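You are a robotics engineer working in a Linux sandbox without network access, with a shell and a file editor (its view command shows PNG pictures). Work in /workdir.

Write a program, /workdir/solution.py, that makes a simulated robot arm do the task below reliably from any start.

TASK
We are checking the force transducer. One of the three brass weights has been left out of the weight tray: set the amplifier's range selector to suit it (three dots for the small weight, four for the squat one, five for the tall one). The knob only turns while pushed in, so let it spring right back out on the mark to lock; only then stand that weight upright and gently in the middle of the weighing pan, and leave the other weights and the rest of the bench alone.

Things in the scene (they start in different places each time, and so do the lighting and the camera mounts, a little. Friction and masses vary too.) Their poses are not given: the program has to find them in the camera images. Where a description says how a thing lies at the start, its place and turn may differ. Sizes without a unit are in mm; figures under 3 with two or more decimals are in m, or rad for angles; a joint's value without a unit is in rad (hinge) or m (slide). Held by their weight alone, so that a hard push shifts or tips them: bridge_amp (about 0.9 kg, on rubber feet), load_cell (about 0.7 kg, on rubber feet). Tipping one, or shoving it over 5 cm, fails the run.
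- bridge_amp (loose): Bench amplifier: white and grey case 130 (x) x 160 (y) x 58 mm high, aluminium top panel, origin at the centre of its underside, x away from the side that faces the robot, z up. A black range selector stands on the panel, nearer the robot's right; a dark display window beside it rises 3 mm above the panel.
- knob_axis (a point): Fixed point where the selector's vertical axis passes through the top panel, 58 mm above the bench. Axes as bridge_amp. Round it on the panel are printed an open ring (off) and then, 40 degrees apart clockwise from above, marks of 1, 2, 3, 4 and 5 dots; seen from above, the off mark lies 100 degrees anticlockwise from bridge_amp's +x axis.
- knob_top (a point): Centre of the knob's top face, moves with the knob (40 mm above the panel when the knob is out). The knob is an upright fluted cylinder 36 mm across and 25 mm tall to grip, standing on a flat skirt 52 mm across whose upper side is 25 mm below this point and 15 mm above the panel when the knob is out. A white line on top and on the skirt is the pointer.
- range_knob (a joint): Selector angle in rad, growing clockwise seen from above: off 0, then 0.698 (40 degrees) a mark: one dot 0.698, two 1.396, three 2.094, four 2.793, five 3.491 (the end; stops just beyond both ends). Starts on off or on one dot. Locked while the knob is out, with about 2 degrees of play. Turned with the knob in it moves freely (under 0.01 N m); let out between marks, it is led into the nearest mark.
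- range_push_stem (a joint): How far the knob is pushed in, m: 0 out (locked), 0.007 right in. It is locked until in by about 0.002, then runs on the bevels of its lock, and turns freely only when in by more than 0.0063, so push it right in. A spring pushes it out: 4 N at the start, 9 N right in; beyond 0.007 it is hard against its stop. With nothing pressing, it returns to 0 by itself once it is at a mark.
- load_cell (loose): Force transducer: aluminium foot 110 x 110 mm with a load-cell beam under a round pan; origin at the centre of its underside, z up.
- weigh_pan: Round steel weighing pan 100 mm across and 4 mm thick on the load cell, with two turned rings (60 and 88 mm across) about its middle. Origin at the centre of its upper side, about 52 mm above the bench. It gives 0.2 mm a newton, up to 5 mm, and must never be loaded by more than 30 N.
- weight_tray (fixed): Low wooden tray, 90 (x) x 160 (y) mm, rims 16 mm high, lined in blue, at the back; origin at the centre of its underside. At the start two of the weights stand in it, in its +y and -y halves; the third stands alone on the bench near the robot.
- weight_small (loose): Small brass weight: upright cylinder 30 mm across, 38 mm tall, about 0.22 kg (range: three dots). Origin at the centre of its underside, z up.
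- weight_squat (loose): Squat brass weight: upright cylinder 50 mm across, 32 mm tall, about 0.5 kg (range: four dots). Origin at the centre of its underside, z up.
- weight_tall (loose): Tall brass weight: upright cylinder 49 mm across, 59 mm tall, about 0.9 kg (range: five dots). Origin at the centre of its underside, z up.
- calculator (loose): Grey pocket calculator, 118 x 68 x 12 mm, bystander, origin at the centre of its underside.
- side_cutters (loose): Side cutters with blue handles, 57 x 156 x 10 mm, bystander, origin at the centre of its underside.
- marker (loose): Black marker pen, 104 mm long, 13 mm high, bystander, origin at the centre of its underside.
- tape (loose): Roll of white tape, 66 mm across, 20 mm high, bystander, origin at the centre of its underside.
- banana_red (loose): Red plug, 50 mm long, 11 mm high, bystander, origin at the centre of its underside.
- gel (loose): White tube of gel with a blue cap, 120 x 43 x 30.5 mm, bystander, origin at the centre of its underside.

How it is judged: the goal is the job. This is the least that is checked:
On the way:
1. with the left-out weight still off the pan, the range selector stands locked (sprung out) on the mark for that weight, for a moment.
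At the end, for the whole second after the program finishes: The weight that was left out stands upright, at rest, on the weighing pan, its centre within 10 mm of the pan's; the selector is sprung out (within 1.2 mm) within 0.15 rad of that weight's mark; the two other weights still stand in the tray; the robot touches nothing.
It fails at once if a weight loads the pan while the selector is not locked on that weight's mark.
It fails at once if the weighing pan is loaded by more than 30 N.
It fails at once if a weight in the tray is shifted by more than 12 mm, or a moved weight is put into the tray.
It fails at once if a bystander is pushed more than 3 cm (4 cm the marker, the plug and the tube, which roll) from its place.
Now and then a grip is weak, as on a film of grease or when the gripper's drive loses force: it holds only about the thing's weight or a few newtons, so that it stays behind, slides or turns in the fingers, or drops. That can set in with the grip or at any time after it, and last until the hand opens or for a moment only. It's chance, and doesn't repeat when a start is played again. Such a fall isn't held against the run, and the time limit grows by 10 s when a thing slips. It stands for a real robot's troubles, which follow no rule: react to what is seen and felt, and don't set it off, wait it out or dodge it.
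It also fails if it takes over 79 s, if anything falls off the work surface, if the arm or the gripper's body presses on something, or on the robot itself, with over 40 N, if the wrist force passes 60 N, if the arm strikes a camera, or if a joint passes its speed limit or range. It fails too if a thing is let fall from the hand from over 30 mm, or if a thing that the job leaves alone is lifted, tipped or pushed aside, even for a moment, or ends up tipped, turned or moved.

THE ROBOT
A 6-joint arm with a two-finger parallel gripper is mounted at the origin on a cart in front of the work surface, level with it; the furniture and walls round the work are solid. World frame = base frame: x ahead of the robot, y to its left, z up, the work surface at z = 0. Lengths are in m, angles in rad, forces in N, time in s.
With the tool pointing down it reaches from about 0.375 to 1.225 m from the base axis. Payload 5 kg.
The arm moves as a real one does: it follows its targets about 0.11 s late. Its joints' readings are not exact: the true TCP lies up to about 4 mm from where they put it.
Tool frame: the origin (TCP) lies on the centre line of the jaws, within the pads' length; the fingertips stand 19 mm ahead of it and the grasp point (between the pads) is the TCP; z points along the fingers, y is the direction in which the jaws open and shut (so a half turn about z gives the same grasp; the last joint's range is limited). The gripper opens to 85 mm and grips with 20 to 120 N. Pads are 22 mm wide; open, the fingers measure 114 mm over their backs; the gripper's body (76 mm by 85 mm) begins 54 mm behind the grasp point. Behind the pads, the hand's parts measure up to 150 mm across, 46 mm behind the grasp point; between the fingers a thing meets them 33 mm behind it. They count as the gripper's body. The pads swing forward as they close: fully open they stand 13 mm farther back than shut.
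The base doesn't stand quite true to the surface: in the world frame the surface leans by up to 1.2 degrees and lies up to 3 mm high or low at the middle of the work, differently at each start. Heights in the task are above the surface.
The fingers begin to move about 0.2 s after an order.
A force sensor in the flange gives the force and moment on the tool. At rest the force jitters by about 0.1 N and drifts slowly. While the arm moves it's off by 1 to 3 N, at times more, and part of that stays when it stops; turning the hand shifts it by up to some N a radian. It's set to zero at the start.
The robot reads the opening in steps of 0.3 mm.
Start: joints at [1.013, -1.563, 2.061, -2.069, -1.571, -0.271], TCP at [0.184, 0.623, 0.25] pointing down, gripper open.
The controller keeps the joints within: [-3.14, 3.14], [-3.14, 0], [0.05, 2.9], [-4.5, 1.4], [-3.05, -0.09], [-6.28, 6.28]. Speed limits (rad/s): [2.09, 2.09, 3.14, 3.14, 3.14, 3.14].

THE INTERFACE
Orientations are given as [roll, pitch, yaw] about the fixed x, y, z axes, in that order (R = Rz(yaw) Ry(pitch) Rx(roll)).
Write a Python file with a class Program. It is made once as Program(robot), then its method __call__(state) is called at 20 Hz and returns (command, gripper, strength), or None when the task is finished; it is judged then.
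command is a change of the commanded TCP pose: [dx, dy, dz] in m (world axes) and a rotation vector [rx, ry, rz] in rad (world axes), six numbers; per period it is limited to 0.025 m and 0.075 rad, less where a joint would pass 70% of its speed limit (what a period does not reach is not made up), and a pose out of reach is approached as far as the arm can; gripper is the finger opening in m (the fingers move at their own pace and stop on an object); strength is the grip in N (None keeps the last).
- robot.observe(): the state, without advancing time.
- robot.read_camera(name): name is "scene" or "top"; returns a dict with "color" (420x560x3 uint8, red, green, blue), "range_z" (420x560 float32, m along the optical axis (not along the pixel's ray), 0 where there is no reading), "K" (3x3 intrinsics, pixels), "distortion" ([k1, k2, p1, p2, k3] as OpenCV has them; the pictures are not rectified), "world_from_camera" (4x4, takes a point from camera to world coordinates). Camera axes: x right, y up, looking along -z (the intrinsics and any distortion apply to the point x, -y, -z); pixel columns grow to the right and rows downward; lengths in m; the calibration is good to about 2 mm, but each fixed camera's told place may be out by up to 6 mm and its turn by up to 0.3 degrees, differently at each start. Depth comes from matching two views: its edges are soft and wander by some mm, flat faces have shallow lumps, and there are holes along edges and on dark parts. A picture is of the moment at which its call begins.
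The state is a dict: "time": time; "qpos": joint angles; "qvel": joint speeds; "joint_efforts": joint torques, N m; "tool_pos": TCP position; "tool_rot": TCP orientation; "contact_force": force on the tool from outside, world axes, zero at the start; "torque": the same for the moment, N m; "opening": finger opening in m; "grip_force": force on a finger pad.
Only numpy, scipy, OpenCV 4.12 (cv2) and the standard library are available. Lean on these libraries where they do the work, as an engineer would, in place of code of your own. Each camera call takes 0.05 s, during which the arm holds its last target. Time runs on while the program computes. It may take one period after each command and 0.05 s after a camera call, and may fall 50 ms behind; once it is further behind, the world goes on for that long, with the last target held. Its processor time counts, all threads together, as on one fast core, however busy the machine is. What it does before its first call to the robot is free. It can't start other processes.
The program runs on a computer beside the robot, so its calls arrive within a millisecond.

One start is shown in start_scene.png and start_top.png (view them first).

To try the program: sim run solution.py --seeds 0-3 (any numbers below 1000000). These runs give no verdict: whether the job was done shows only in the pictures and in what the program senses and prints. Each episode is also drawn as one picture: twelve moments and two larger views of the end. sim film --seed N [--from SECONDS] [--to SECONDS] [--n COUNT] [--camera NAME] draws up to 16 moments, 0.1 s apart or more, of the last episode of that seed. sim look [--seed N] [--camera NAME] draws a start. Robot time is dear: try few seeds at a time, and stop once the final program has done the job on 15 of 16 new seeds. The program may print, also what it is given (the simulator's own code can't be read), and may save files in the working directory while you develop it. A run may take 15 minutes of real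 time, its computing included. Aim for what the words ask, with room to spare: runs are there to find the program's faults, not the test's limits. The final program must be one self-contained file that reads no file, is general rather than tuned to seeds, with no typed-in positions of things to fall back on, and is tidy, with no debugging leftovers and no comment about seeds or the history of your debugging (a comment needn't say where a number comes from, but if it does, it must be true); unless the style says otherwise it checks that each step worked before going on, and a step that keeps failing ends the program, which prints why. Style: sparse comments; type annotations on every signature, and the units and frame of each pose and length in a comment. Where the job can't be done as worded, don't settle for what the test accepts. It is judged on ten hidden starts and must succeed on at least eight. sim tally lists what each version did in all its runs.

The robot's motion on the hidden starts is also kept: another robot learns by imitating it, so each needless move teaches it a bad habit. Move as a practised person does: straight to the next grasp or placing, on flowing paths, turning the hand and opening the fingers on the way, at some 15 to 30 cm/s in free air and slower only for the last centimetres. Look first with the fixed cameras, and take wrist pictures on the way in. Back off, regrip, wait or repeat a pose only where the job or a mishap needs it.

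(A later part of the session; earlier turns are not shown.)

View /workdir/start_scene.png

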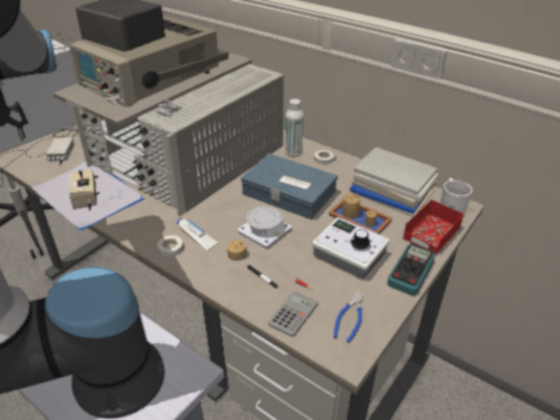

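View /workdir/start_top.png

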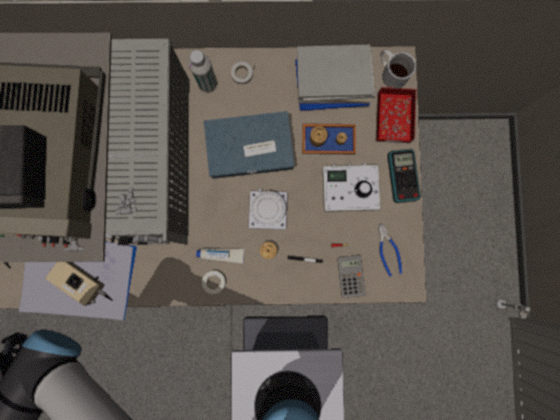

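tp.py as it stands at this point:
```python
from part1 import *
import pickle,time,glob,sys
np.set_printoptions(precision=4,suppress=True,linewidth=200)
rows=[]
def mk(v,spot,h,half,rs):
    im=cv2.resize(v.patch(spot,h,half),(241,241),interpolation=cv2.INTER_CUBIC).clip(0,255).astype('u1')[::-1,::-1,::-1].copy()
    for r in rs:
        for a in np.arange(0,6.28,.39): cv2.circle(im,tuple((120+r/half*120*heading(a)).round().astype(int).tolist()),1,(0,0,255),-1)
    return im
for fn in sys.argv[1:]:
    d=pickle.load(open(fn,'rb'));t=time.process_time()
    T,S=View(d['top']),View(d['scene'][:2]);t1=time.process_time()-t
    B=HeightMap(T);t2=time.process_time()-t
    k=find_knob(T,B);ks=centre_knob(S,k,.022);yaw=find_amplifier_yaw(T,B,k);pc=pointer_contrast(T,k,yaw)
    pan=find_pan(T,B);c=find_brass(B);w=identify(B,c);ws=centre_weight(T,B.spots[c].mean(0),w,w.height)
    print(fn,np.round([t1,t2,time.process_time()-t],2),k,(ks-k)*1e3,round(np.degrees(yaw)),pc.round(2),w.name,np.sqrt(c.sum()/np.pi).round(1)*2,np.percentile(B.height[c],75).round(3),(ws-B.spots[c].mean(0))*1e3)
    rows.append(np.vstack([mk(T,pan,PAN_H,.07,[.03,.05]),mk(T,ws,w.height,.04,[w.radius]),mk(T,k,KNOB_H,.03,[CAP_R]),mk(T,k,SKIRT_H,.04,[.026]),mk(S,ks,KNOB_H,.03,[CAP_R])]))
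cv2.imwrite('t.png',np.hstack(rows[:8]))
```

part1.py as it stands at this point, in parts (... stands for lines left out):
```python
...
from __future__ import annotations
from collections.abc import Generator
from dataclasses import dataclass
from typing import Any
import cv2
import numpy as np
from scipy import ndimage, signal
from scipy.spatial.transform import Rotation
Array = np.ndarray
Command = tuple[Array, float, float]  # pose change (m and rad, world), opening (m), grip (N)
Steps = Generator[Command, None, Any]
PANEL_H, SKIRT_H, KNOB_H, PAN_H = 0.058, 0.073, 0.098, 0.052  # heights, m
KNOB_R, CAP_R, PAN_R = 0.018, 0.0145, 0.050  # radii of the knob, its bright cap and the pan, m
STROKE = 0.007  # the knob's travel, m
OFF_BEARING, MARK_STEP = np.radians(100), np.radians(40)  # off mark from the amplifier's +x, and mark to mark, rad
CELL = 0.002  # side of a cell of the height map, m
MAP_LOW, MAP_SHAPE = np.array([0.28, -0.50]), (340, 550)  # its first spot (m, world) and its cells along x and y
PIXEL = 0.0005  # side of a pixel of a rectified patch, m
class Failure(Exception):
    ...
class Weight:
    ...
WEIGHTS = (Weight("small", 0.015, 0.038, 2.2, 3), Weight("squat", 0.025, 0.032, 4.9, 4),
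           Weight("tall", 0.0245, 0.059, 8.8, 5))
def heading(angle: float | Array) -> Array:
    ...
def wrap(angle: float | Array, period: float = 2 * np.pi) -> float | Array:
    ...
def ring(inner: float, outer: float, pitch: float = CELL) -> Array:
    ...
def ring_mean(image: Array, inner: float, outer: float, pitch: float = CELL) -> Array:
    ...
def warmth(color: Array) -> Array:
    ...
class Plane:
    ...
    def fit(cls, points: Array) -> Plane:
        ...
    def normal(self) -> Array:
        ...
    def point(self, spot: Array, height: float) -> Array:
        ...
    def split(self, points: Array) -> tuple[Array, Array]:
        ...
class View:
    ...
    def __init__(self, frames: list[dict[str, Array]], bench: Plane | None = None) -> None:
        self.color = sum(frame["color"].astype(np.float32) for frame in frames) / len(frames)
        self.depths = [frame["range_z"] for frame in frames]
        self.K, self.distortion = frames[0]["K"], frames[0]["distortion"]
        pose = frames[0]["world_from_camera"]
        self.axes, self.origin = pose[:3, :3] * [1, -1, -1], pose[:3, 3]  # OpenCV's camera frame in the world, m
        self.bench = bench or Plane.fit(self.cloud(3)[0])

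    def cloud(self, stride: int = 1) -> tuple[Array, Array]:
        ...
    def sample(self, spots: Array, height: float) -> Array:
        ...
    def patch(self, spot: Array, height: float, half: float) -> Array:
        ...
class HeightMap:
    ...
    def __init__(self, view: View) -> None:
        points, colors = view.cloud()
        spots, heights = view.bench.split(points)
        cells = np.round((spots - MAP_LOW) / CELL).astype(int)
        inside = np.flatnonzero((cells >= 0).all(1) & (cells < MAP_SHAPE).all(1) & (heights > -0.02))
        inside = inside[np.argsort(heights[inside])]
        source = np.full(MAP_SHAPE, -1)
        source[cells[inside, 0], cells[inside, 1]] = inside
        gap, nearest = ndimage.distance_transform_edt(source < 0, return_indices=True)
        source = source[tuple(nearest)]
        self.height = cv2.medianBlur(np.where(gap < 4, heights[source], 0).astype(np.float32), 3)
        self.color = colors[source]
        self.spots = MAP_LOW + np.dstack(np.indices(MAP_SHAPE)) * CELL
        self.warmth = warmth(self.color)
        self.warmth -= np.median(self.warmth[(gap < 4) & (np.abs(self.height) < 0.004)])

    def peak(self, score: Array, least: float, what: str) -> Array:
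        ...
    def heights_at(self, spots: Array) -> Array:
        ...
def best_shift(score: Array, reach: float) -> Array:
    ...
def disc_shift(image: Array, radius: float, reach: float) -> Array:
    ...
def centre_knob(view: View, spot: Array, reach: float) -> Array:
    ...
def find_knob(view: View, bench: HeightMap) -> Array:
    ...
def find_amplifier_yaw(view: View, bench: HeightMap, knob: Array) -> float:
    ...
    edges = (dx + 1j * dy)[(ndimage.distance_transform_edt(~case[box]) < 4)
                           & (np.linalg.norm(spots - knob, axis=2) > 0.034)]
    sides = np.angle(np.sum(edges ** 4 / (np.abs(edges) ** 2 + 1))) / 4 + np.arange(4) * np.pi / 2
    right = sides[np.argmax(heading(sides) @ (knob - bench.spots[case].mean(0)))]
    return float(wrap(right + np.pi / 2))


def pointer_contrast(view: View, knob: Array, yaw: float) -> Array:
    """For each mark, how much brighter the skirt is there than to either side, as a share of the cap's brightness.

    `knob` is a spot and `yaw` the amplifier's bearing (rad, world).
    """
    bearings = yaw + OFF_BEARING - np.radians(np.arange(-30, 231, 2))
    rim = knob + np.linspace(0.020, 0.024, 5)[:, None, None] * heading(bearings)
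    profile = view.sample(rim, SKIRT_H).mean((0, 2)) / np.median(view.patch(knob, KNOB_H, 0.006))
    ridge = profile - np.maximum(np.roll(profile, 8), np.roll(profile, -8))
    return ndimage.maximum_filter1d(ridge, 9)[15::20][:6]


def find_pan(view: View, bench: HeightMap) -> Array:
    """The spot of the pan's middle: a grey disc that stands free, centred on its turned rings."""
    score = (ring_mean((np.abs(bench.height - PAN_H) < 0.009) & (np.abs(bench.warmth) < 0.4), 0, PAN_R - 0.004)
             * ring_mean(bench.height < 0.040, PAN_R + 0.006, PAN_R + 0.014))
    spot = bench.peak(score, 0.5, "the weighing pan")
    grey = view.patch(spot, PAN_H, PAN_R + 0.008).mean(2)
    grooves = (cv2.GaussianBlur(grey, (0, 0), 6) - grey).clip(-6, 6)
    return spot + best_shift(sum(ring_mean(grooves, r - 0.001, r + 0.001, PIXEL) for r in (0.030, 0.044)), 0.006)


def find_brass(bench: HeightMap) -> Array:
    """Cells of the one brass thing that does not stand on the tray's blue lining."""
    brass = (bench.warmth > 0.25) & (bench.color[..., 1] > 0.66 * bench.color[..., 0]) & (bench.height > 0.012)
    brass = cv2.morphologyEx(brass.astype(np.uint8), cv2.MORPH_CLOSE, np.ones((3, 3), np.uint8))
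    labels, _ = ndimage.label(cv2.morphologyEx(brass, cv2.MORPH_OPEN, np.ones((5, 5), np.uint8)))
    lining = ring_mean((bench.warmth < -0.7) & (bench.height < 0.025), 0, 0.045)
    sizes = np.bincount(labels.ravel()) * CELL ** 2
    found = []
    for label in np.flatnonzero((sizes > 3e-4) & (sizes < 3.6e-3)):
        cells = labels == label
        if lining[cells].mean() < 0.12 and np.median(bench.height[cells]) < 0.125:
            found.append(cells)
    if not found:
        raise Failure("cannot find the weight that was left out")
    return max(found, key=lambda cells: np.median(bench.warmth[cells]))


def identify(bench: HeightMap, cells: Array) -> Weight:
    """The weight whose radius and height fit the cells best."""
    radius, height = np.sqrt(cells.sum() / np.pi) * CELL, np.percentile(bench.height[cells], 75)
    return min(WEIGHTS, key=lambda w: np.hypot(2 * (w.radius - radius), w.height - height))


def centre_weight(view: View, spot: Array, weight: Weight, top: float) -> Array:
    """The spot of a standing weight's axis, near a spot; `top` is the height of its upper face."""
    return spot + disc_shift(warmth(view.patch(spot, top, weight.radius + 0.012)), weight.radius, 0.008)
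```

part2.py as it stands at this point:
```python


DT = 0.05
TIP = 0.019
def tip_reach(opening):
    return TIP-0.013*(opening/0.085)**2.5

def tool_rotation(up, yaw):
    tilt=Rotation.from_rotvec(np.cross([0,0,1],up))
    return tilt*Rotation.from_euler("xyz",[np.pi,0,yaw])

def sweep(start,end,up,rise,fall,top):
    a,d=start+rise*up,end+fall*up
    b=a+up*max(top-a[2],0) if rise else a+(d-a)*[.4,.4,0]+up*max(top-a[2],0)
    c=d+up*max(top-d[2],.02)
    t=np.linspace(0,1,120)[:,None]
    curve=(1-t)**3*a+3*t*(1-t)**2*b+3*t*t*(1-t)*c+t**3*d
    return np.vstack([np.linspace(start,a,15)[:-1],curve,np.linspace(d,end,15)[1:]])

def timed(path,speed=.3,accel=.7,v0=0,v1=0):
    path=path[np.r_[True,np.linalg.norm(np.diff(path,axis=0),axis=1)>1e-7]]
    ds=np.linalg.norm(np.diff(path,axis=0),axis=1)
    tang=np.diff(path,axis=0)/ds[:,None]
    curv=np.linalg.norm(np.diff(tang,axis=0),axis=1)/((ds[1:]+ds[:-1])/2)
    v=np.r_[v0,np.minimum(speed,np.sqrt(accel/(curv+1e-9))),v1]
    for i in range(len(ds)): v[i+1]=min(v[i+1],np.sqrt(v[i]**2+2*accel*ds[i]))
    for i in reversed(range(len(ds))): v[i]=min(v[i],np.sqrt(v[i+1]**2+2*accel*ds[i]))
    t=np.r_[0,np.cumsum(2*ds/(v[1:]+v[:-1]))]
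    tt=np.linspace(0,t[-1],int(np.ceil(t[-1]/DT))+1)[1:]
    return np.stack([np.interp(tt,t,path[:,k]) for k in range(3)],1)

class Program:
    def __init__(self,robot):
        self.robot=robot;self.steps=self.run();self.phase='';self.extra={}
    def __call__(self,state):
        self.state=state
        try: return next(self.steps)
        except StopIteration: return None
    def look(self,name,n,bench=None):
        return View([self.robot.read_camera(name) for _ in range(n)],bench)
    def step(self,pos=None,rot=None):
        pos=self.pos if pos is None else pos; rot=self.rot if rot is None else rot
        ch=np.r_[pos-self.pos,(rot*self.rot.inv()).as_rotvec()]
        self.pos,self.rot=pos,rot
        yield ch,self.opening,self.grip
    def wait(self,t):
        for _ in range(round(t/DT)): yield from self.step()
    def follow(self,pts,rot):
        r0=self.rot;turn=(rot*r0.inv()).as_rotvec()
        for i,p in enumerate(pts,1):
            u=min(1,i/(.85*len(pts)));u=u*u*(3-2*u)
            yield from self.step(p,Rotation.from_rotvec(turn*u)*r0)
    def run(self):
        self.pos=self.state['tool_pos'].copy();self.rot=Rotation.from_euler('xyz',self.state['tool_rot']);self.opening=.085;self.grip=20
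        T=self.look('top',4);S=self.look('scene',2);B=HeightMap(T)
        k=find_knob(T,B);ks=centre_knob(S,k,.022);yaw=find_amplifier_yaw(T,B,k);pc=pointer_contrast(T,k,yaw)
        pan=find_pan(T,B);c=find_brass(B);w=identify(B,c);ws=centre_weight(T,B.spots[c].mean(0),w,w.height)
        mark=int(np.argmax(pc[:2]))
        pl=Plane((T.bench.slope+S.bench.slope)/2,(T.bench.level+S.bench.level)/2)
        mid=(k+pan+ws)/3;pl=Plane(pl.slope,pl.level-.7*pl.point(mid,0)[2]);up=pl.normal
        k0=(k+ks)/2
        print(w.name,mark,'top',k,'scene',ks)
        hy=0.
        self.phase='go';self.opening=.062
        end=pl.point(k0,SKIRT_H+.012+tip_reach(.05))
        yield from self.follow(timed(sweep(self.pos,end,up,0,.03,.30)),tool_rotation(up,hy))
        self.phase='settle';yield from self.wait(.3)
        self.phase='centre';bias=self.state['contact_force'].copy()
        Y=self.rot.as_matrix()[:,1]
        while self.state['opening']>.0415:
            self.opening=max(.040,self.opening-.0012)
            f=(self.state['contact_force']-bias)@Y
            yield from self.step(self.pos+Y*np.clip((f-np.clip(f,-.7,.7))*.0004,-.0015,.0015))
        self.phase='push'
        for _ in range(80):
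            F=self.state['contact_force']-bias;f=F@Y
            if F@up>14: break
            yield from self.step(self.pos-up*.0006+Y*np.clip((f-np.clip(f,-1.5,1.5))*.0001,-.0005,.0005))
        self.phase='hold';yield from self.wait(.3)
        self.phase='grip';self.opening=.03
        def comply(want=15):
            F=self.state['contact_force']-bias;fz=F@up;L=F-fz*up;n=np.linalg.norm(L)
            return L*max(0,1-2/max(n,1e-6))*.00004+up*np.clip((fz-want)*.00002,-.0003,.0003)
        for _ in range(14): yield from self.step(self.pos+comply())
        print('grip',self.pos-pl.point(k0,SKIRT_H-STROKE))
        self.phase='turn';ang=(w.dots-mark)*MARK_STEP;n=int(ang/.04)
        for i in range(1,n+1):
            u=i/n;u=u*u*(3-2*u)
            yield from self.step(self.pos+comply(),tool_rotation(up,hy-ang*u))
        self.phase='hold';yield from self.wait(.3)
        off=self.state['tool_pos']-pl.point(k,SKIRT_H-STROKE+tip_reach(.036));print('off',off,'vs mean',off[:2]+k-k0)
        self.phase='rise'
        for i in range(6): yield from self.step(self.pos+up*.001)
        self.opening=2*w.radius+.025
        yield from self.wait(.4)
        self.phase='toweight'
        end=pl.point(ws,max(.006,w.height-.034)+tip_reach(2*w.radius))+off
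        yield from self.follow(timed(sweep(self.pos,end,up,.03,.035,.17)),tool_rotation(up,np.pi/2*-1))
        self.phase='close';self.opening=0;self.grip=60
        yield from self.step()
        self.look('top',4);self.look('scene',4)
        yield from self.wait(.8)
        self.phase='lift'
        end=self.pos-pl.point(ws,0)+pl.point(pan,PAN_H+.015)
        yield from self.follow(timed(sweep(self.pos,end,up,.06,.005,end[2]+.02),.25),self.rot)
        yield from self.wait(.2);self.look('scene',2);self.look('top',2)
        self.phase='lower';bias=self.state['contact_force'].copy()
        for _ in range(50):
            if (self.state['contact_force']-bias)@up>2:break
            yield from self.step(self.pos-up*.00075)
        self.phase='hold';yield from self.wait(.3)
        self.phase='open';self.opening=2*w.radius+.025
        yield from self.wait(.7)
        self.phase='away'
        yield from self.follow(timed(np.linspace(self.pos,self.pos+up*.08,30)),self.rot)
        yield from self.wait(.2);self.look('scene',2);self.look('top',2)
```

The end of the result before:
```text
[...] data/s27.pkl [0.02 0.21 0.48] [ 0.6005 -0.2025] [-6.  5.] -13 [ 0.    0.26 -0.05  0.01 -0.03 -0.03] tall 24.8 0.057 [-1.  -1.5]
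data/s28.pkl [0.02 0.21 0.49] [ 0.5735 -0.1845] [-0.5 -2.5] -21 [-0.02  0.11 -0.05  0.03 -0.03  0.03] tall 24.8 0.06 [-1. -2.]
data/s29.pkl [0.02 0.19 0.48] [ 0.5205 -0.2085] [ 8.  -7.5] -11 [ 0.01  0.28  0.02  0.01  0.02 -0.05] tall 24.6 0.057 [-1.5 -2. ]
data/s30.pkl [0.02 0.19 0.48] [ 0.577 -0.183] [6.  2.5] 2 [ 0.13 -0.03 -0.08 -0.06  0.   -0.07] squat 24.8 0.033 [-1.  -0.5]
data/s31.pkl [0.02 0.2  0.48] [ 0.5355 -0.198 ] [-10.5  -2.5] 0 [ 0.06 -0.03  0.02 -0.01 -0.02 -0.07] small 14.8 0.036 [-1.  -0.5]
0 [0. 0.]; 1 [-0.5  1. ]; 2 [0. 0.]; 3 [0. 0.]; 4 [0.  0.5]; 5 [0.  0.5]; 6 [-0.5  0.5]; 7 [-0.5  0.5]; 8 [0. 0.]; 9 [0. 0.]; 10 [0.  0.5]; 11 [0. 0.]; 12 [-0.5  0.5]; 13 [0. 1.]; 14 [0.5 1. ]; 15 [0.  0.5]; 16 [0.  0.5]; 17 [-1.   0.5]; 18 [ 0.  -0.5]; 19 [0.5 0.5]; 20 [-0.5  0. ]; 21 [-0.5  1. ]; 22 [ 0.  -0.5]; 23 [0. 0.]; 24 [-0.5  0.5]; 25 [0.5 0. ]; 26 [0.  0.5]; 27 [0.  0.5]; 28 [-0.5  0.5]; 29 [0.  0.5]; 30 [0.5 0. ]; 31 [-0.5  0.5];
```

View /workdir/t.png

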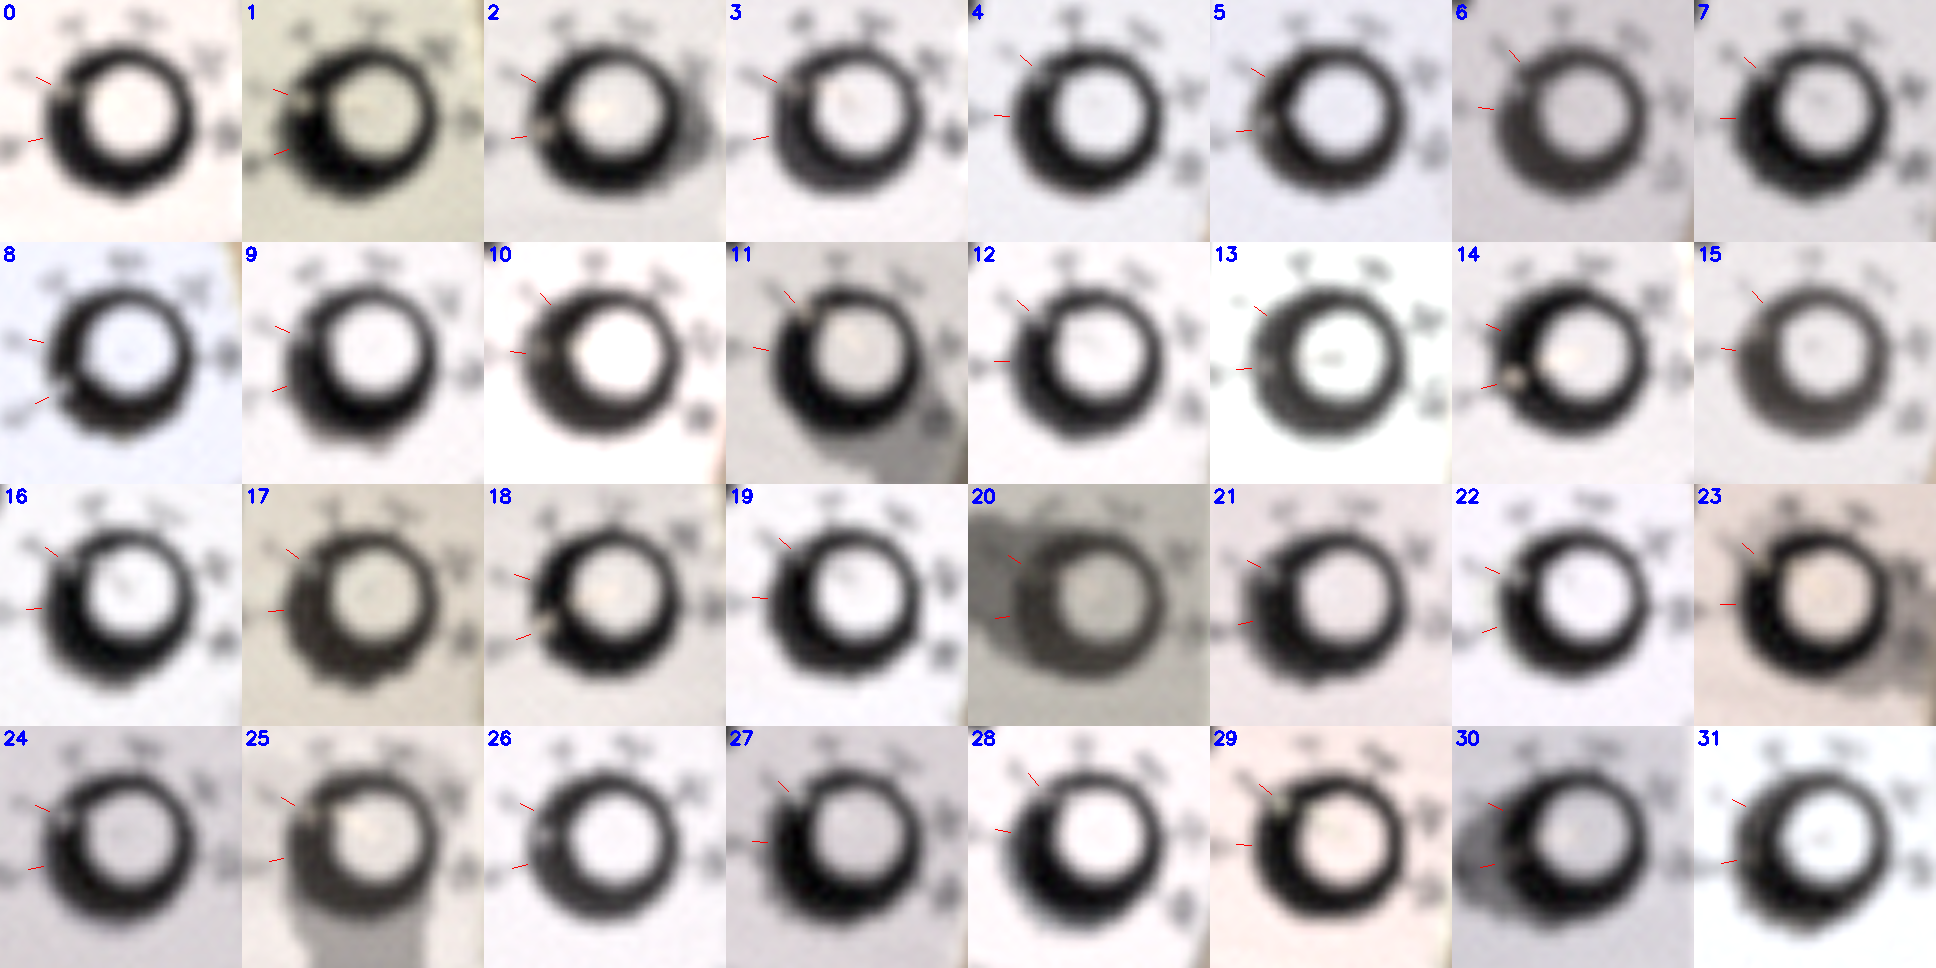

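```bash
cd /workdir; sim look --seed 26 --camera top; cat > t5.py <<'E'
from part1 import *
import pickle
ims=[]
for i in (6,15,26,31,20,30):
    d=pickle.load(open(f'data/s{i}.pkl','rb'))
    T=View(d['top']);S=View(d['scene']);B=HeightMap(T);k=find_knob(T,B);ks=centre_knob(S,k,.022)
    col=[]
    for V,kk in((T,k),(S,ks)):
        loc=(V.bench.point(kk,.08)-V.origin)@V.axes;u,v=(loc[:2]/loc[2]*np.diag(V.K)[:2]+V.K[:2,2]).round().astype(int)
        c=V.color[v-16:v+16,u-16:u+16,::-1]
        col.append(cv2.resize((255*(c/c.max())**.8).astype('u1'),None,fx=10,fy=10,interpolation=0))
    ims.append(np.vstack(col))
cv2.imwrite('s.png',np.hstack(ims))
E
python3 t5.py; python3 tp.py data/s{25,15,20,23,30,31,11,26}.pkl >/dev/null; ls pics
```

View /workdir/s.png

View /workdir/t.png

```text
picture: /workdir/pics/look_1.png
film_9_1.png
look_1.png
```

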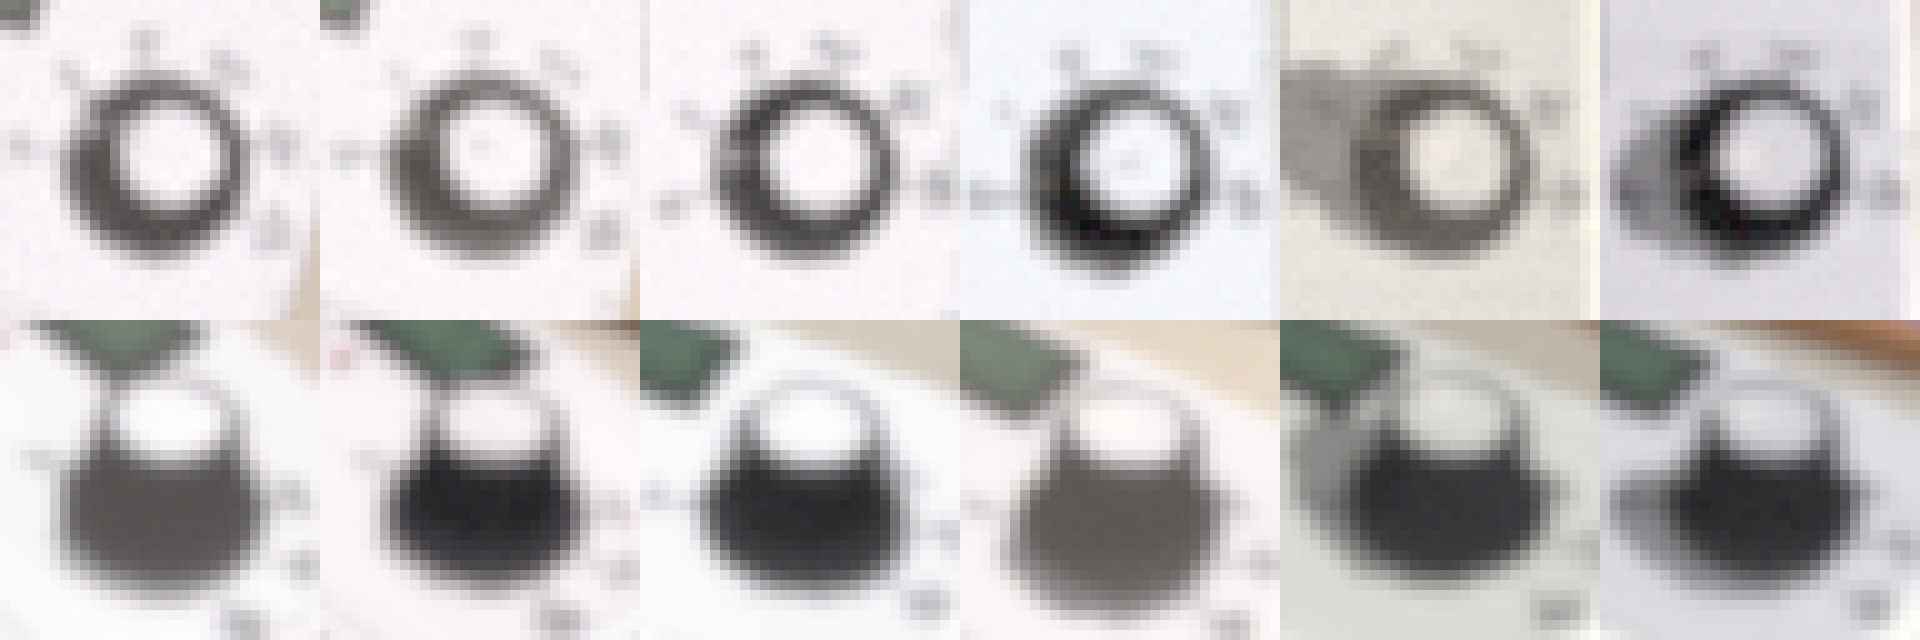

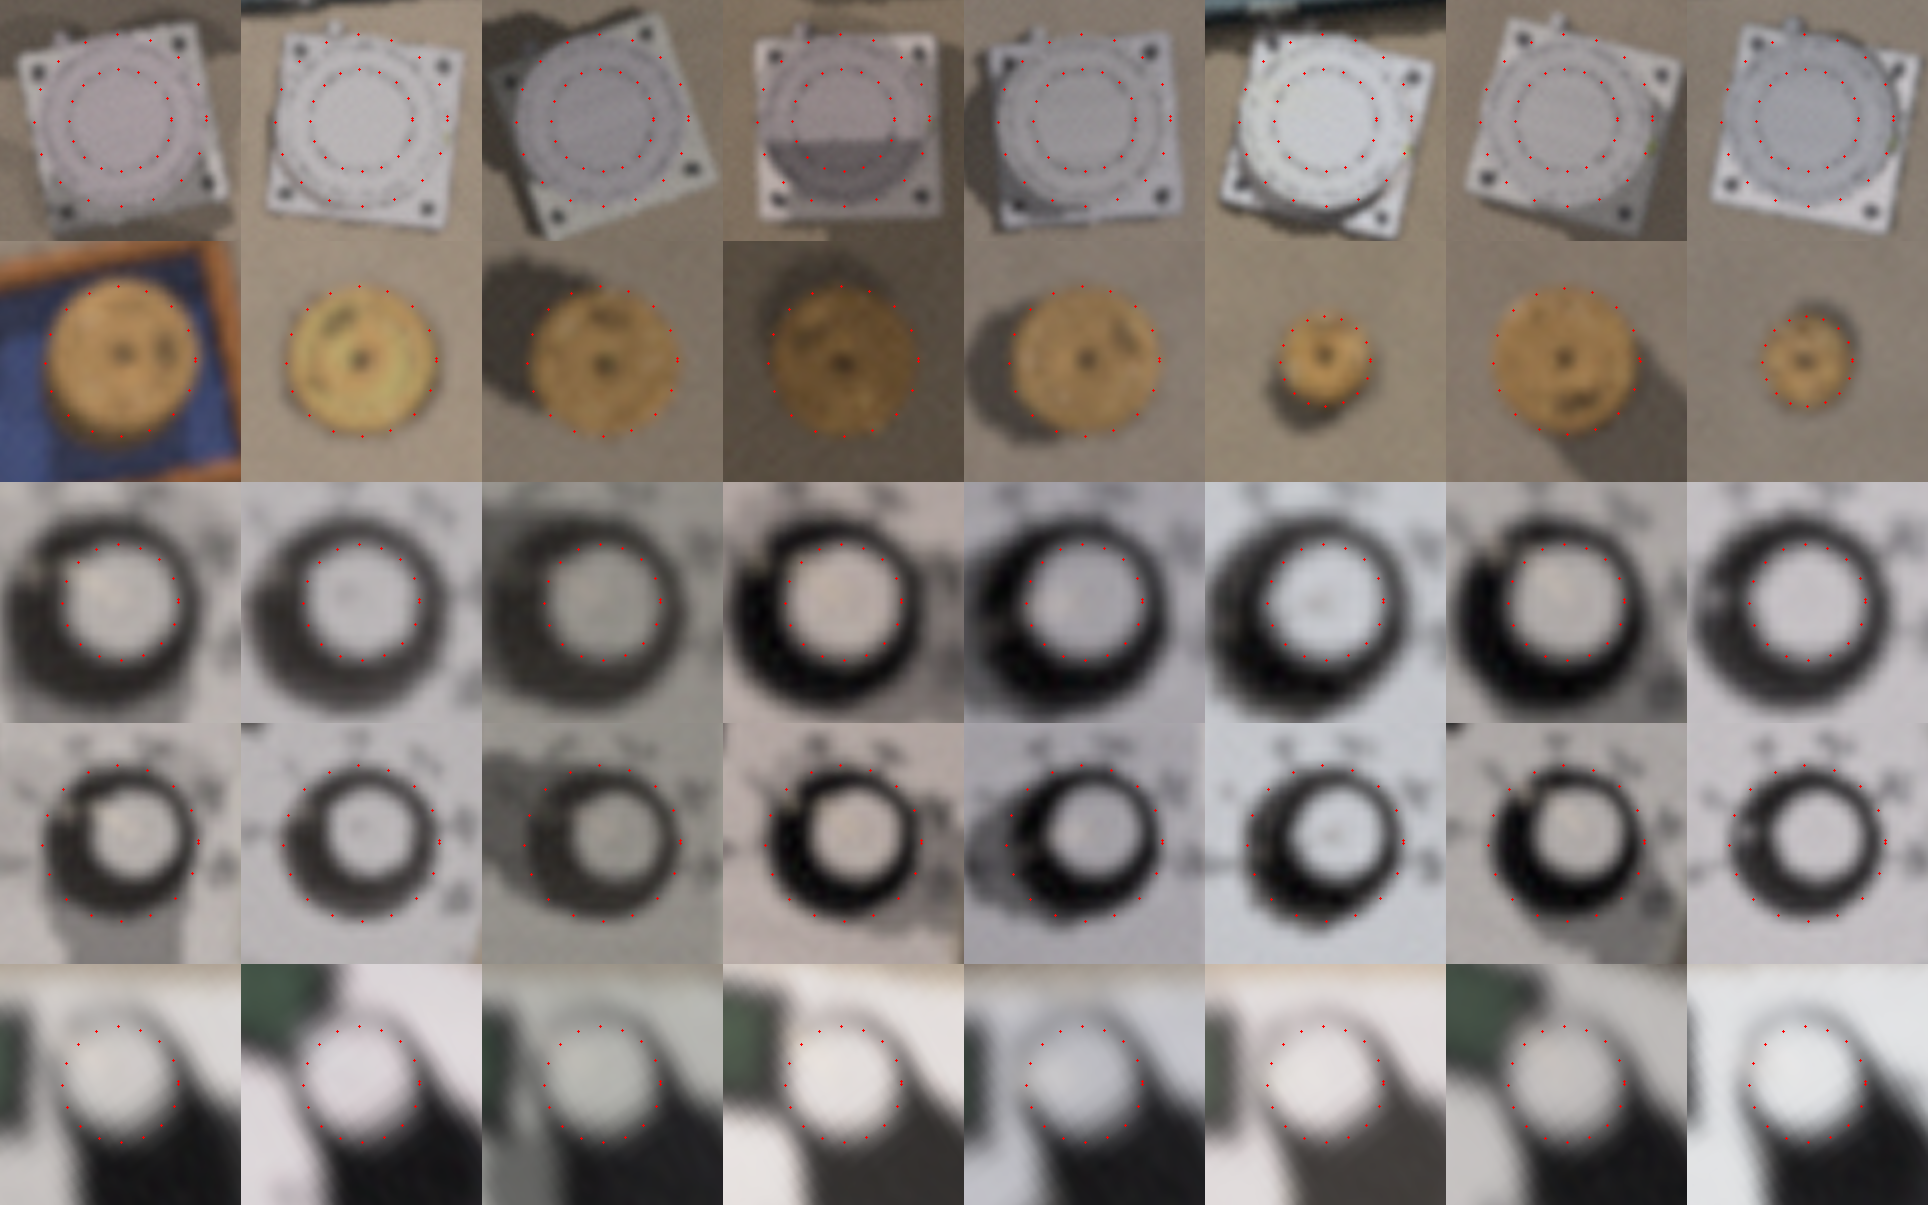

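```bash
cd /workdir; python3 -c "
import cv2
i=cv2.imread('pics/look_1.png');print(i.shape);s=i.shape[1]/560
cv2.imwrite('t.png',cv2.resize(i[int(170*s):int(270*s),int(300*s):int(410*s)],None,fx=8/s,fy=8/s,interpolation=cv2.INTER_CUBIC))"
```

View /workdir/t.png

```text
(420, 560, 3)
```

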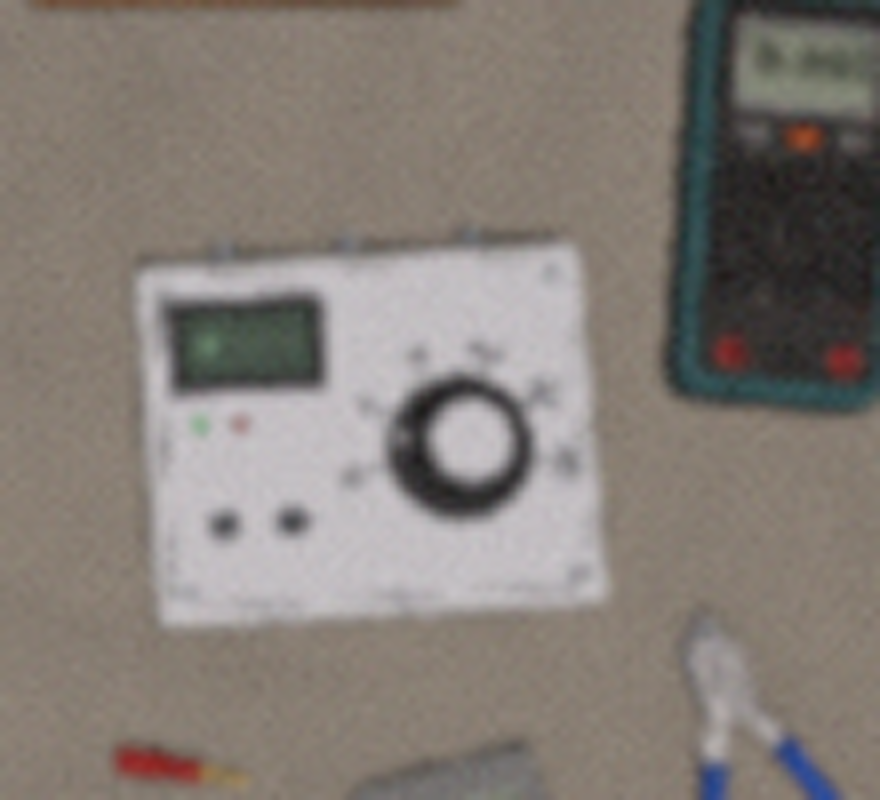

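```bash
cd /workdir; python3 - <<'E'
s=open('part1.py').read()
s=s.replace('''        self.bench = bench or Plane.fit(self.cloud(3)[0])
''','''        points, colors = self.cloud(4)
        self.bench = bench or Plane.fit(points)
        self.bench_warmth = np.median(warmth(colors[np.abs(self.bench.split(points)[1]) < 0.004]))
''')
s=s.replace('''        self.warmth = warmth(self.color)
        self.warmth -= np.median(self.warmth[(gap < 4) & (np.abs(self.height) < 0.004)])
''','''        self.warmth = warmth(self.color) - view.bench_warmth
''')
a=s.index("def find_brass");b=s.index("def identify")
s=s[:a]+'''def find_brass(bench: HeightMap) -> Array:
    """Cells of the brass thing nearest the robot that does not stand on the tray's blue lining."""
    brass = (bench.warmth > 0.25) & (bench.color[..., 1] > 0.66 * bench.color[..., 0]) & (bench.height > 0.012)
    brass = cv2.morphologyEx(brass.astype(np.uint8), cv2.MORPH_CLOSE, np.ones((3, 3), np.uint8))
    labels, _ = ndimage.label(cv2.morphologyEx(brass, cv2.MORPH_OPEN, np.ones((5, 5), np.uint8)))
    lining = ring_mean(bench.warmth < -0.55, 0, 0.040)
    areas = np.bincount(labels.ravel()) * CELL ** 2
    found = [labels == label for label in np.flatnonzero((areas > 3e-4) & (areas < 4e-3))]
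    found = [cells for cells in found if lining[cells].mean() < 0.15 and np.median(bench.height[cells]) < 0.125]
    if not found:
        raise Failure("cannot find the weight that was left out")
    return min(found, key=lambda cells: np.linalg.norm(bench.spots[cells].mean(0)))


'''+s[b:]
a=s.index("def centre_weight")
s=s[:a]+'''def fit_standing(view: View, spot: Array, weight: Weight, base: float, reach: float) -> tuple[Array, float]:
    """Match the outline of the weight, standing at height `base`, to the brass within `reach` (m) of a spot.

    Returns the spot of its axis and the overlap of outline and brass (intersection over union).
    """
    middle = base + weight.height / 2
    sight = view.bench.point(spot, middle) - view.origin
    lean = sight[:2] / -sight[2] * weight.height / 2 / PIXEL  # half the smear of its side in the patch, pixels
    n = round(np.abs(lean).max() + (weight.radius + 0.006) / PIXEL)
    outline = np.zeros((2 * n + 1, 2 * n + 1), np.uint8)
    ends = np.round(n + np.array([lean, -lean])[:, ::-1]).astype(int).tolist()
    cv2.line(outline, *ends, 1, round(2 * weight.radius / PIXEL))
    brass = ((warmth(view.patch(spot, middle, n * PIXEL + reach)) - view.bench_warmth - 0.12) / 0.16).clip(0, 1)
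    inside, around = (signal.fftconvolve(brass, kernel.astype(np.float32), "same")
                      for kernel in (outline, cv2.dilate(outline, np.ones((21, 21), np.uint8))))
    overlap = inside / (outline.sum() + around - inside)
    shift = best_shift(overlap, reach)
    return spot + shift, float(overlap[tuple(np.round(shift / PIXEL).astype(int) + len(overlap) // 2)])
'''
a=s.index("def pointer_contrast");b=s.index("def find_pan")
s=s[:a]+'''DIAL = np.radians(np.arange(-60, 261, 2))  # selector angles at which the knob is inspected, rad


def pointer_ridges(view: View, knob: Array, yaw: float) -> Array:
    """How much the skirt (row 0) and the top's rim (row 1) outshine their surroundings at each angle of DIAL.

    `knob` is a spot and `yaw` the amplifier's bearing (rad, world); brightness is a share of the cap's.
    """
    rays = heading(yaw + OFF_BEARING - DIAL)
    profiles = np.array([view.sample(knob + np.linspace(*radii, 5)[:, None, None] * rays, height).mean((0, 2))
                         for height, radii in ((SKIRT_H, (0.020, 0.024)), (KNOB_H, (0.0145, 0.018)))])
    profiles /= np.median(view.patch(knob, KNOB_H, 0.006))
    return profiles - (np.roll(profiles, 9, axis=1) + np.roll(profiles, -9, axis=1)) / 2


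'''+s[b:]
open('part1.py','w').write(s)
E
cat > t6.py <<'E'
from part1 import *
import pickle
np.set_printoptions(precision=2,suppress=True)
ims=[]
for i in range(32):
    d=pickle.load(open(f'data/s{i}.pkl','rb'))
    T=View(d['top']);S=View(d['scene'][:2]);B=HeightMap(T);k=find_knob(T,B);yaw=find_amplifier_yaw(T,B,k);ks=centre_knob(S,k,.022)
    r=pointer_ridges(T,k,yaw);m=(DIAL>-.25)&(DIAL<.95)
    c=find_brass(B);w=identify(B,c);c0=B.spots[c].mean(0);ws,q=fit_standing(T,c0,w,0,.008);w2,q2=fit_standing(S,ws+ks-k,w,0,.012)
    print(i,[(round(np.degrees(DIAL[m][x[m].argmax()])),round(float(x[m].max()),2)) for x in (r[0],r[1],r.sum(0))],w.name,ws,(ws-c0)*1e3,round(q,2),(w2-ws-ks+k)*1e3,round(q2,2))
    pl=np.full((150,480,3),255,'u1')
    for mm in range(6): cv2.line(pl,(90+60*mm,0),(90+60*mm,150),(0,200,0))
    for x,cl in zip(r,((0,0,255),(255,0,0))): cv2.polylines(pl,[np.c_[np.arange(len(DIAL))*3,100-x*250].astype('i4')],False,cl,1)
    cv2.putText(pl,str(i),(3,18),0,.6,(0,0,0),2);ims.append(pl)
cv2.imwrite('t.png',np.vstack([np.hstack(ims[i:i+4]) for i in range(0,32,4)]))
E
python3 t6.py
python3 - <<'E'
s=open('/workdir/part2.py').read()
a=s.index("        self.phase='push'")
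s=s[:a]+'''        self.phase='push';M0=self.state['torque'].copy()
        def comply(want=15):
            fz=(self.state['contact_force']-bias)@up;M=self.state['torque']-M0;L=np.array([-M[1],M[0],0])/.27
            return L*.00002+up*np.clip((fz-want)*.00001,-.0003,.0003)
        for _ in range(120):
            fz=(self.state['contact_force']-bias)@up
            if fz>11.5: break
            yield from self.step(self.pos-up*.0004+comply()*[1,1,0])
        self.phase='back'
        yield from self.step(self.pos+up*.001)
        self.phase='grip';self.opening=.03
        for _ in range(14): yield from self.step(self.pos+comply())
        self.phase='probe';m=self.state['torque'][2]
        for i in range(1,90):
            yield from self.step(self.pos+comply(),tool_rotation(up,hy+.012*i))
            if self.state['torque'][2]-m<-.15: break
        print('stop at',np.degrees(self.state['tool_rot'][2]-hy))
        yield from self.step(None,tool_rotation(up,self.state['tool_rot'][2]-.03))
        yield from self.wait(.3)
'''
s=s.replace(";pc=pointer_contrast(T,k,yaw)","").replace(";ws=centre_weight(T,B.spots[c].mean(0),w,w.height)",";ws=B.spots[c].mean(0)").replace("int(np.argmax(pc[:2]))","0")
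open('/workdir/probe2.py','w').write(s)
E
cat part1.py probe2.py logger.py > dbg.py; sim run dbg.py --seeds 26;  sim run dbg.py --seeds 15
```

View /workdir/t.png

```text
0 [(40, 0.3), (40, 0.1), (40, 0.4)] small [0.46 0.1 ] [-0.5 -1. ] 0.93 [2. 1.] 0.57
1 [(38, 0.39), (40, 0.1), (38, 0.49)] tall [0.43 0.05] [-0.5  0. ] 0.95 [5. 1.] 0.86
2 [(2, 0.26), (4, 0.09), (2, 0.34)] squat [0.45 0.02] [ 0. -1.] 0.95 [0.5 2.5] 0.85
3 [(44, 0.18), (46, 0.15), (46, 0.32)] small [0.43 0.04] [-1.  -0.5] 0.9 [4. 4.] 0.71
4 [(38, 0.2), (40, 0.12), (38, 0.32)] tall [0.44 0.1 ] [ 0.  -0.5] 0.96 [1.5 1.5] 0.68
5 [(2, 0.2), (4, 0.12), (2, 0.32)] squat [0.45 0.05] [0.5 0. ] 0.94 [0.5 3.5] 0.79
6 [(20, 0.22), (24, 0.08), (20, 0.29)] small [0.43 0.08] [-0.5 -0.5] 0.86 [6.  5.5] 0.69
7 [(44, 0.21), (48, 0.08), (44, 0.27)] small [ 0.49 -0.02] [-1.  -0.5] 0.91 [6.  3.5] 0.54
8 [(2, 0.33), (4, 0.13), (4, 0.45)] squat [0.45 0.03] [-0.5 -1. ] 0.93 [2.  4.5] 0.75
9 [(44, 0.23), (38, 0.07), (42, 0.29)] tall [0.46 0.08] [-0.5 -0.5] 0.96 [3.5 0.5] 0.83
10 [(4, 0.16), (4, 0.09), (4, 0.25)] squat [0.43 0.07] [ 0.5 -0.5] 0.94 [1.5 3.5] 0.77
11 [(42, 0.29), (42, 0.12), (42, 0.41)] tall [0.44 0.04] [0. 0.] 0.95 [1.5 3.5] 0.88
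12 [(42, 0.24), (40, 0.12), (42, 0.36)] small [0.4  0.14] [-0.5  0. ] 0.87 [2.5 1. ] 0.69
13 [(0, 0.18), (48, 0.03), (0, 0.19)] squat [0.44 0.08] [-0.5  0. ] 0.95 [3.5 2.5] 0.83
14 [(2, 0.34), (0, 0.1), (2, 0.43)] small [0.47 0.14] [ 0.  -0.5] 0.9 [0. 2.] 0.62
15 [(20, 0.16), (20, 0.07), (20, 0.23)] squat [0.44 0.11] [0. 0.] 0.92 [7.5 4.5] 0.79
16 [(44, 0.22), (44, 0.12), (44, 0.34)] small [ 0.47 -0.02] [-0.5  0. ] 0.92 [3.  2.5] 0.75
17 [(40, 0.21), (38, 0.07), (40, 0.27)] small [0.43 0.1 ] [ 0. -1.] 0.88 [ 2.5 -2.5] 0.72
18 [(2, 0.37), (6, 0.09), (4, 0.44)] squat [0.44 0.07] [ 0.5 -1. ] 0.94 [5.5 5.5] 0.73
19 [(44, 0.13), (48, 0.06), (46, 0.18)] squat [0.44 0.02] [-0.5 -0.5] 0.95 [3.5 2.5] 0.81
20 [(40, 0.1), (38, 0.1), (38, 0.21)] squat [0.43 0.07] [-1. -1.] 0.95 [3.  2.5] 0.87
21 [(38, 0.21), (36, 0.11), (38, 0.31)] small [0.42 0.16] [-0.5  0. ] 0.89 [ 5.  -1.5] 0.73
22 [(44, 0.27), (48, 0.07), (44, 0.33)] tall [0.43 0.02] [0. 0.] 0.95 [5.5 4.5] 0.61
23 [(40, 0.28), (42, 0.12), (40, 0.4)] squat [ 0.45 -0.  ] [0.  0.5] 0.95 [-0.   0.5] 0.79
24 [(42, 0.28), (44, 0.14), (42, 0.42)] tall [0.44 0.05] [ 0.  -0.5] 0.95 [5.5 2.5] 0.8
25 [(40, 0.25), (42, 0.18), (42, 0.42)] tall [0.42 0.  ] [-0.5  0. ] 0.95 [5.5 5. ] 0.89
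26 [(24, 0.23), (22, 0.06), (24, 0.29)] small [0.49 0.02] [-0.5 -0.5] 0.9 [4.5 6. ] 0.75
27 [(44, 0.34), (44, 0.11), (44, 0.45)] tall [0.45 0.02] [ 0. -1.] 0.94 [6.5 2.5] 0.83
28 [(38, 0.16), (40, 0.13), (40, 0.29)] tall [0.43 0.04] [ 0.  -0.5] 0.95 [4.5 5.5] 0.66
29 [(40, 0.32), (42, 0.11), (40, 0.42)] tall [0.44 0.05] [-0.5 -1. ] 0.96 [3.5 4. ] 0.86
30 [(4, 0.15), (4, 0.09), (4, 0.24)] squat [0.44 0.03] [0. 0.] 0.94 [5. 2.] 0.86
31 [(2, 0.11), (8, 0.05), (2, 0.16)] small [0.49 0.06] [1. 0.] 0.88 [3.5 4.5] 0.38
seed 26: ran (12.16 s, 0.16 s of it while the program computed)
  peaks (forces smoothed over 0.04 s; joint_speed as a share of its limit): {'wrist_N': 19.64, 'joint_speed': 0.37}
  printed:
    /workdir/data/r220751_1537.pkl
    small 0 top [ 0.519  -0.2015] scene [ 0.517 -0.202]
    stop at 23.303754187202752
seed 26 drawn, picture: /workdir/pics/film_34_26.png
1 run
seed 15: ran (12.27 s, 0.17 s of it while the program computed)
  peaks (forces smoothed over 0.04 s; joint_speed as a share of its limit): {'wrist_N': 18.74, 'joint_speed': 0.35}
  printed:
    /workdir/data/r220786_1551.pkl
    squat 0 top [ 0.558 -0.162] scene [ 0.5515 -0.1745]
    stop at 21.925229197877066
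seed 15 drawn, picture: /workdir/pics/film_35_15.png
1 run
```

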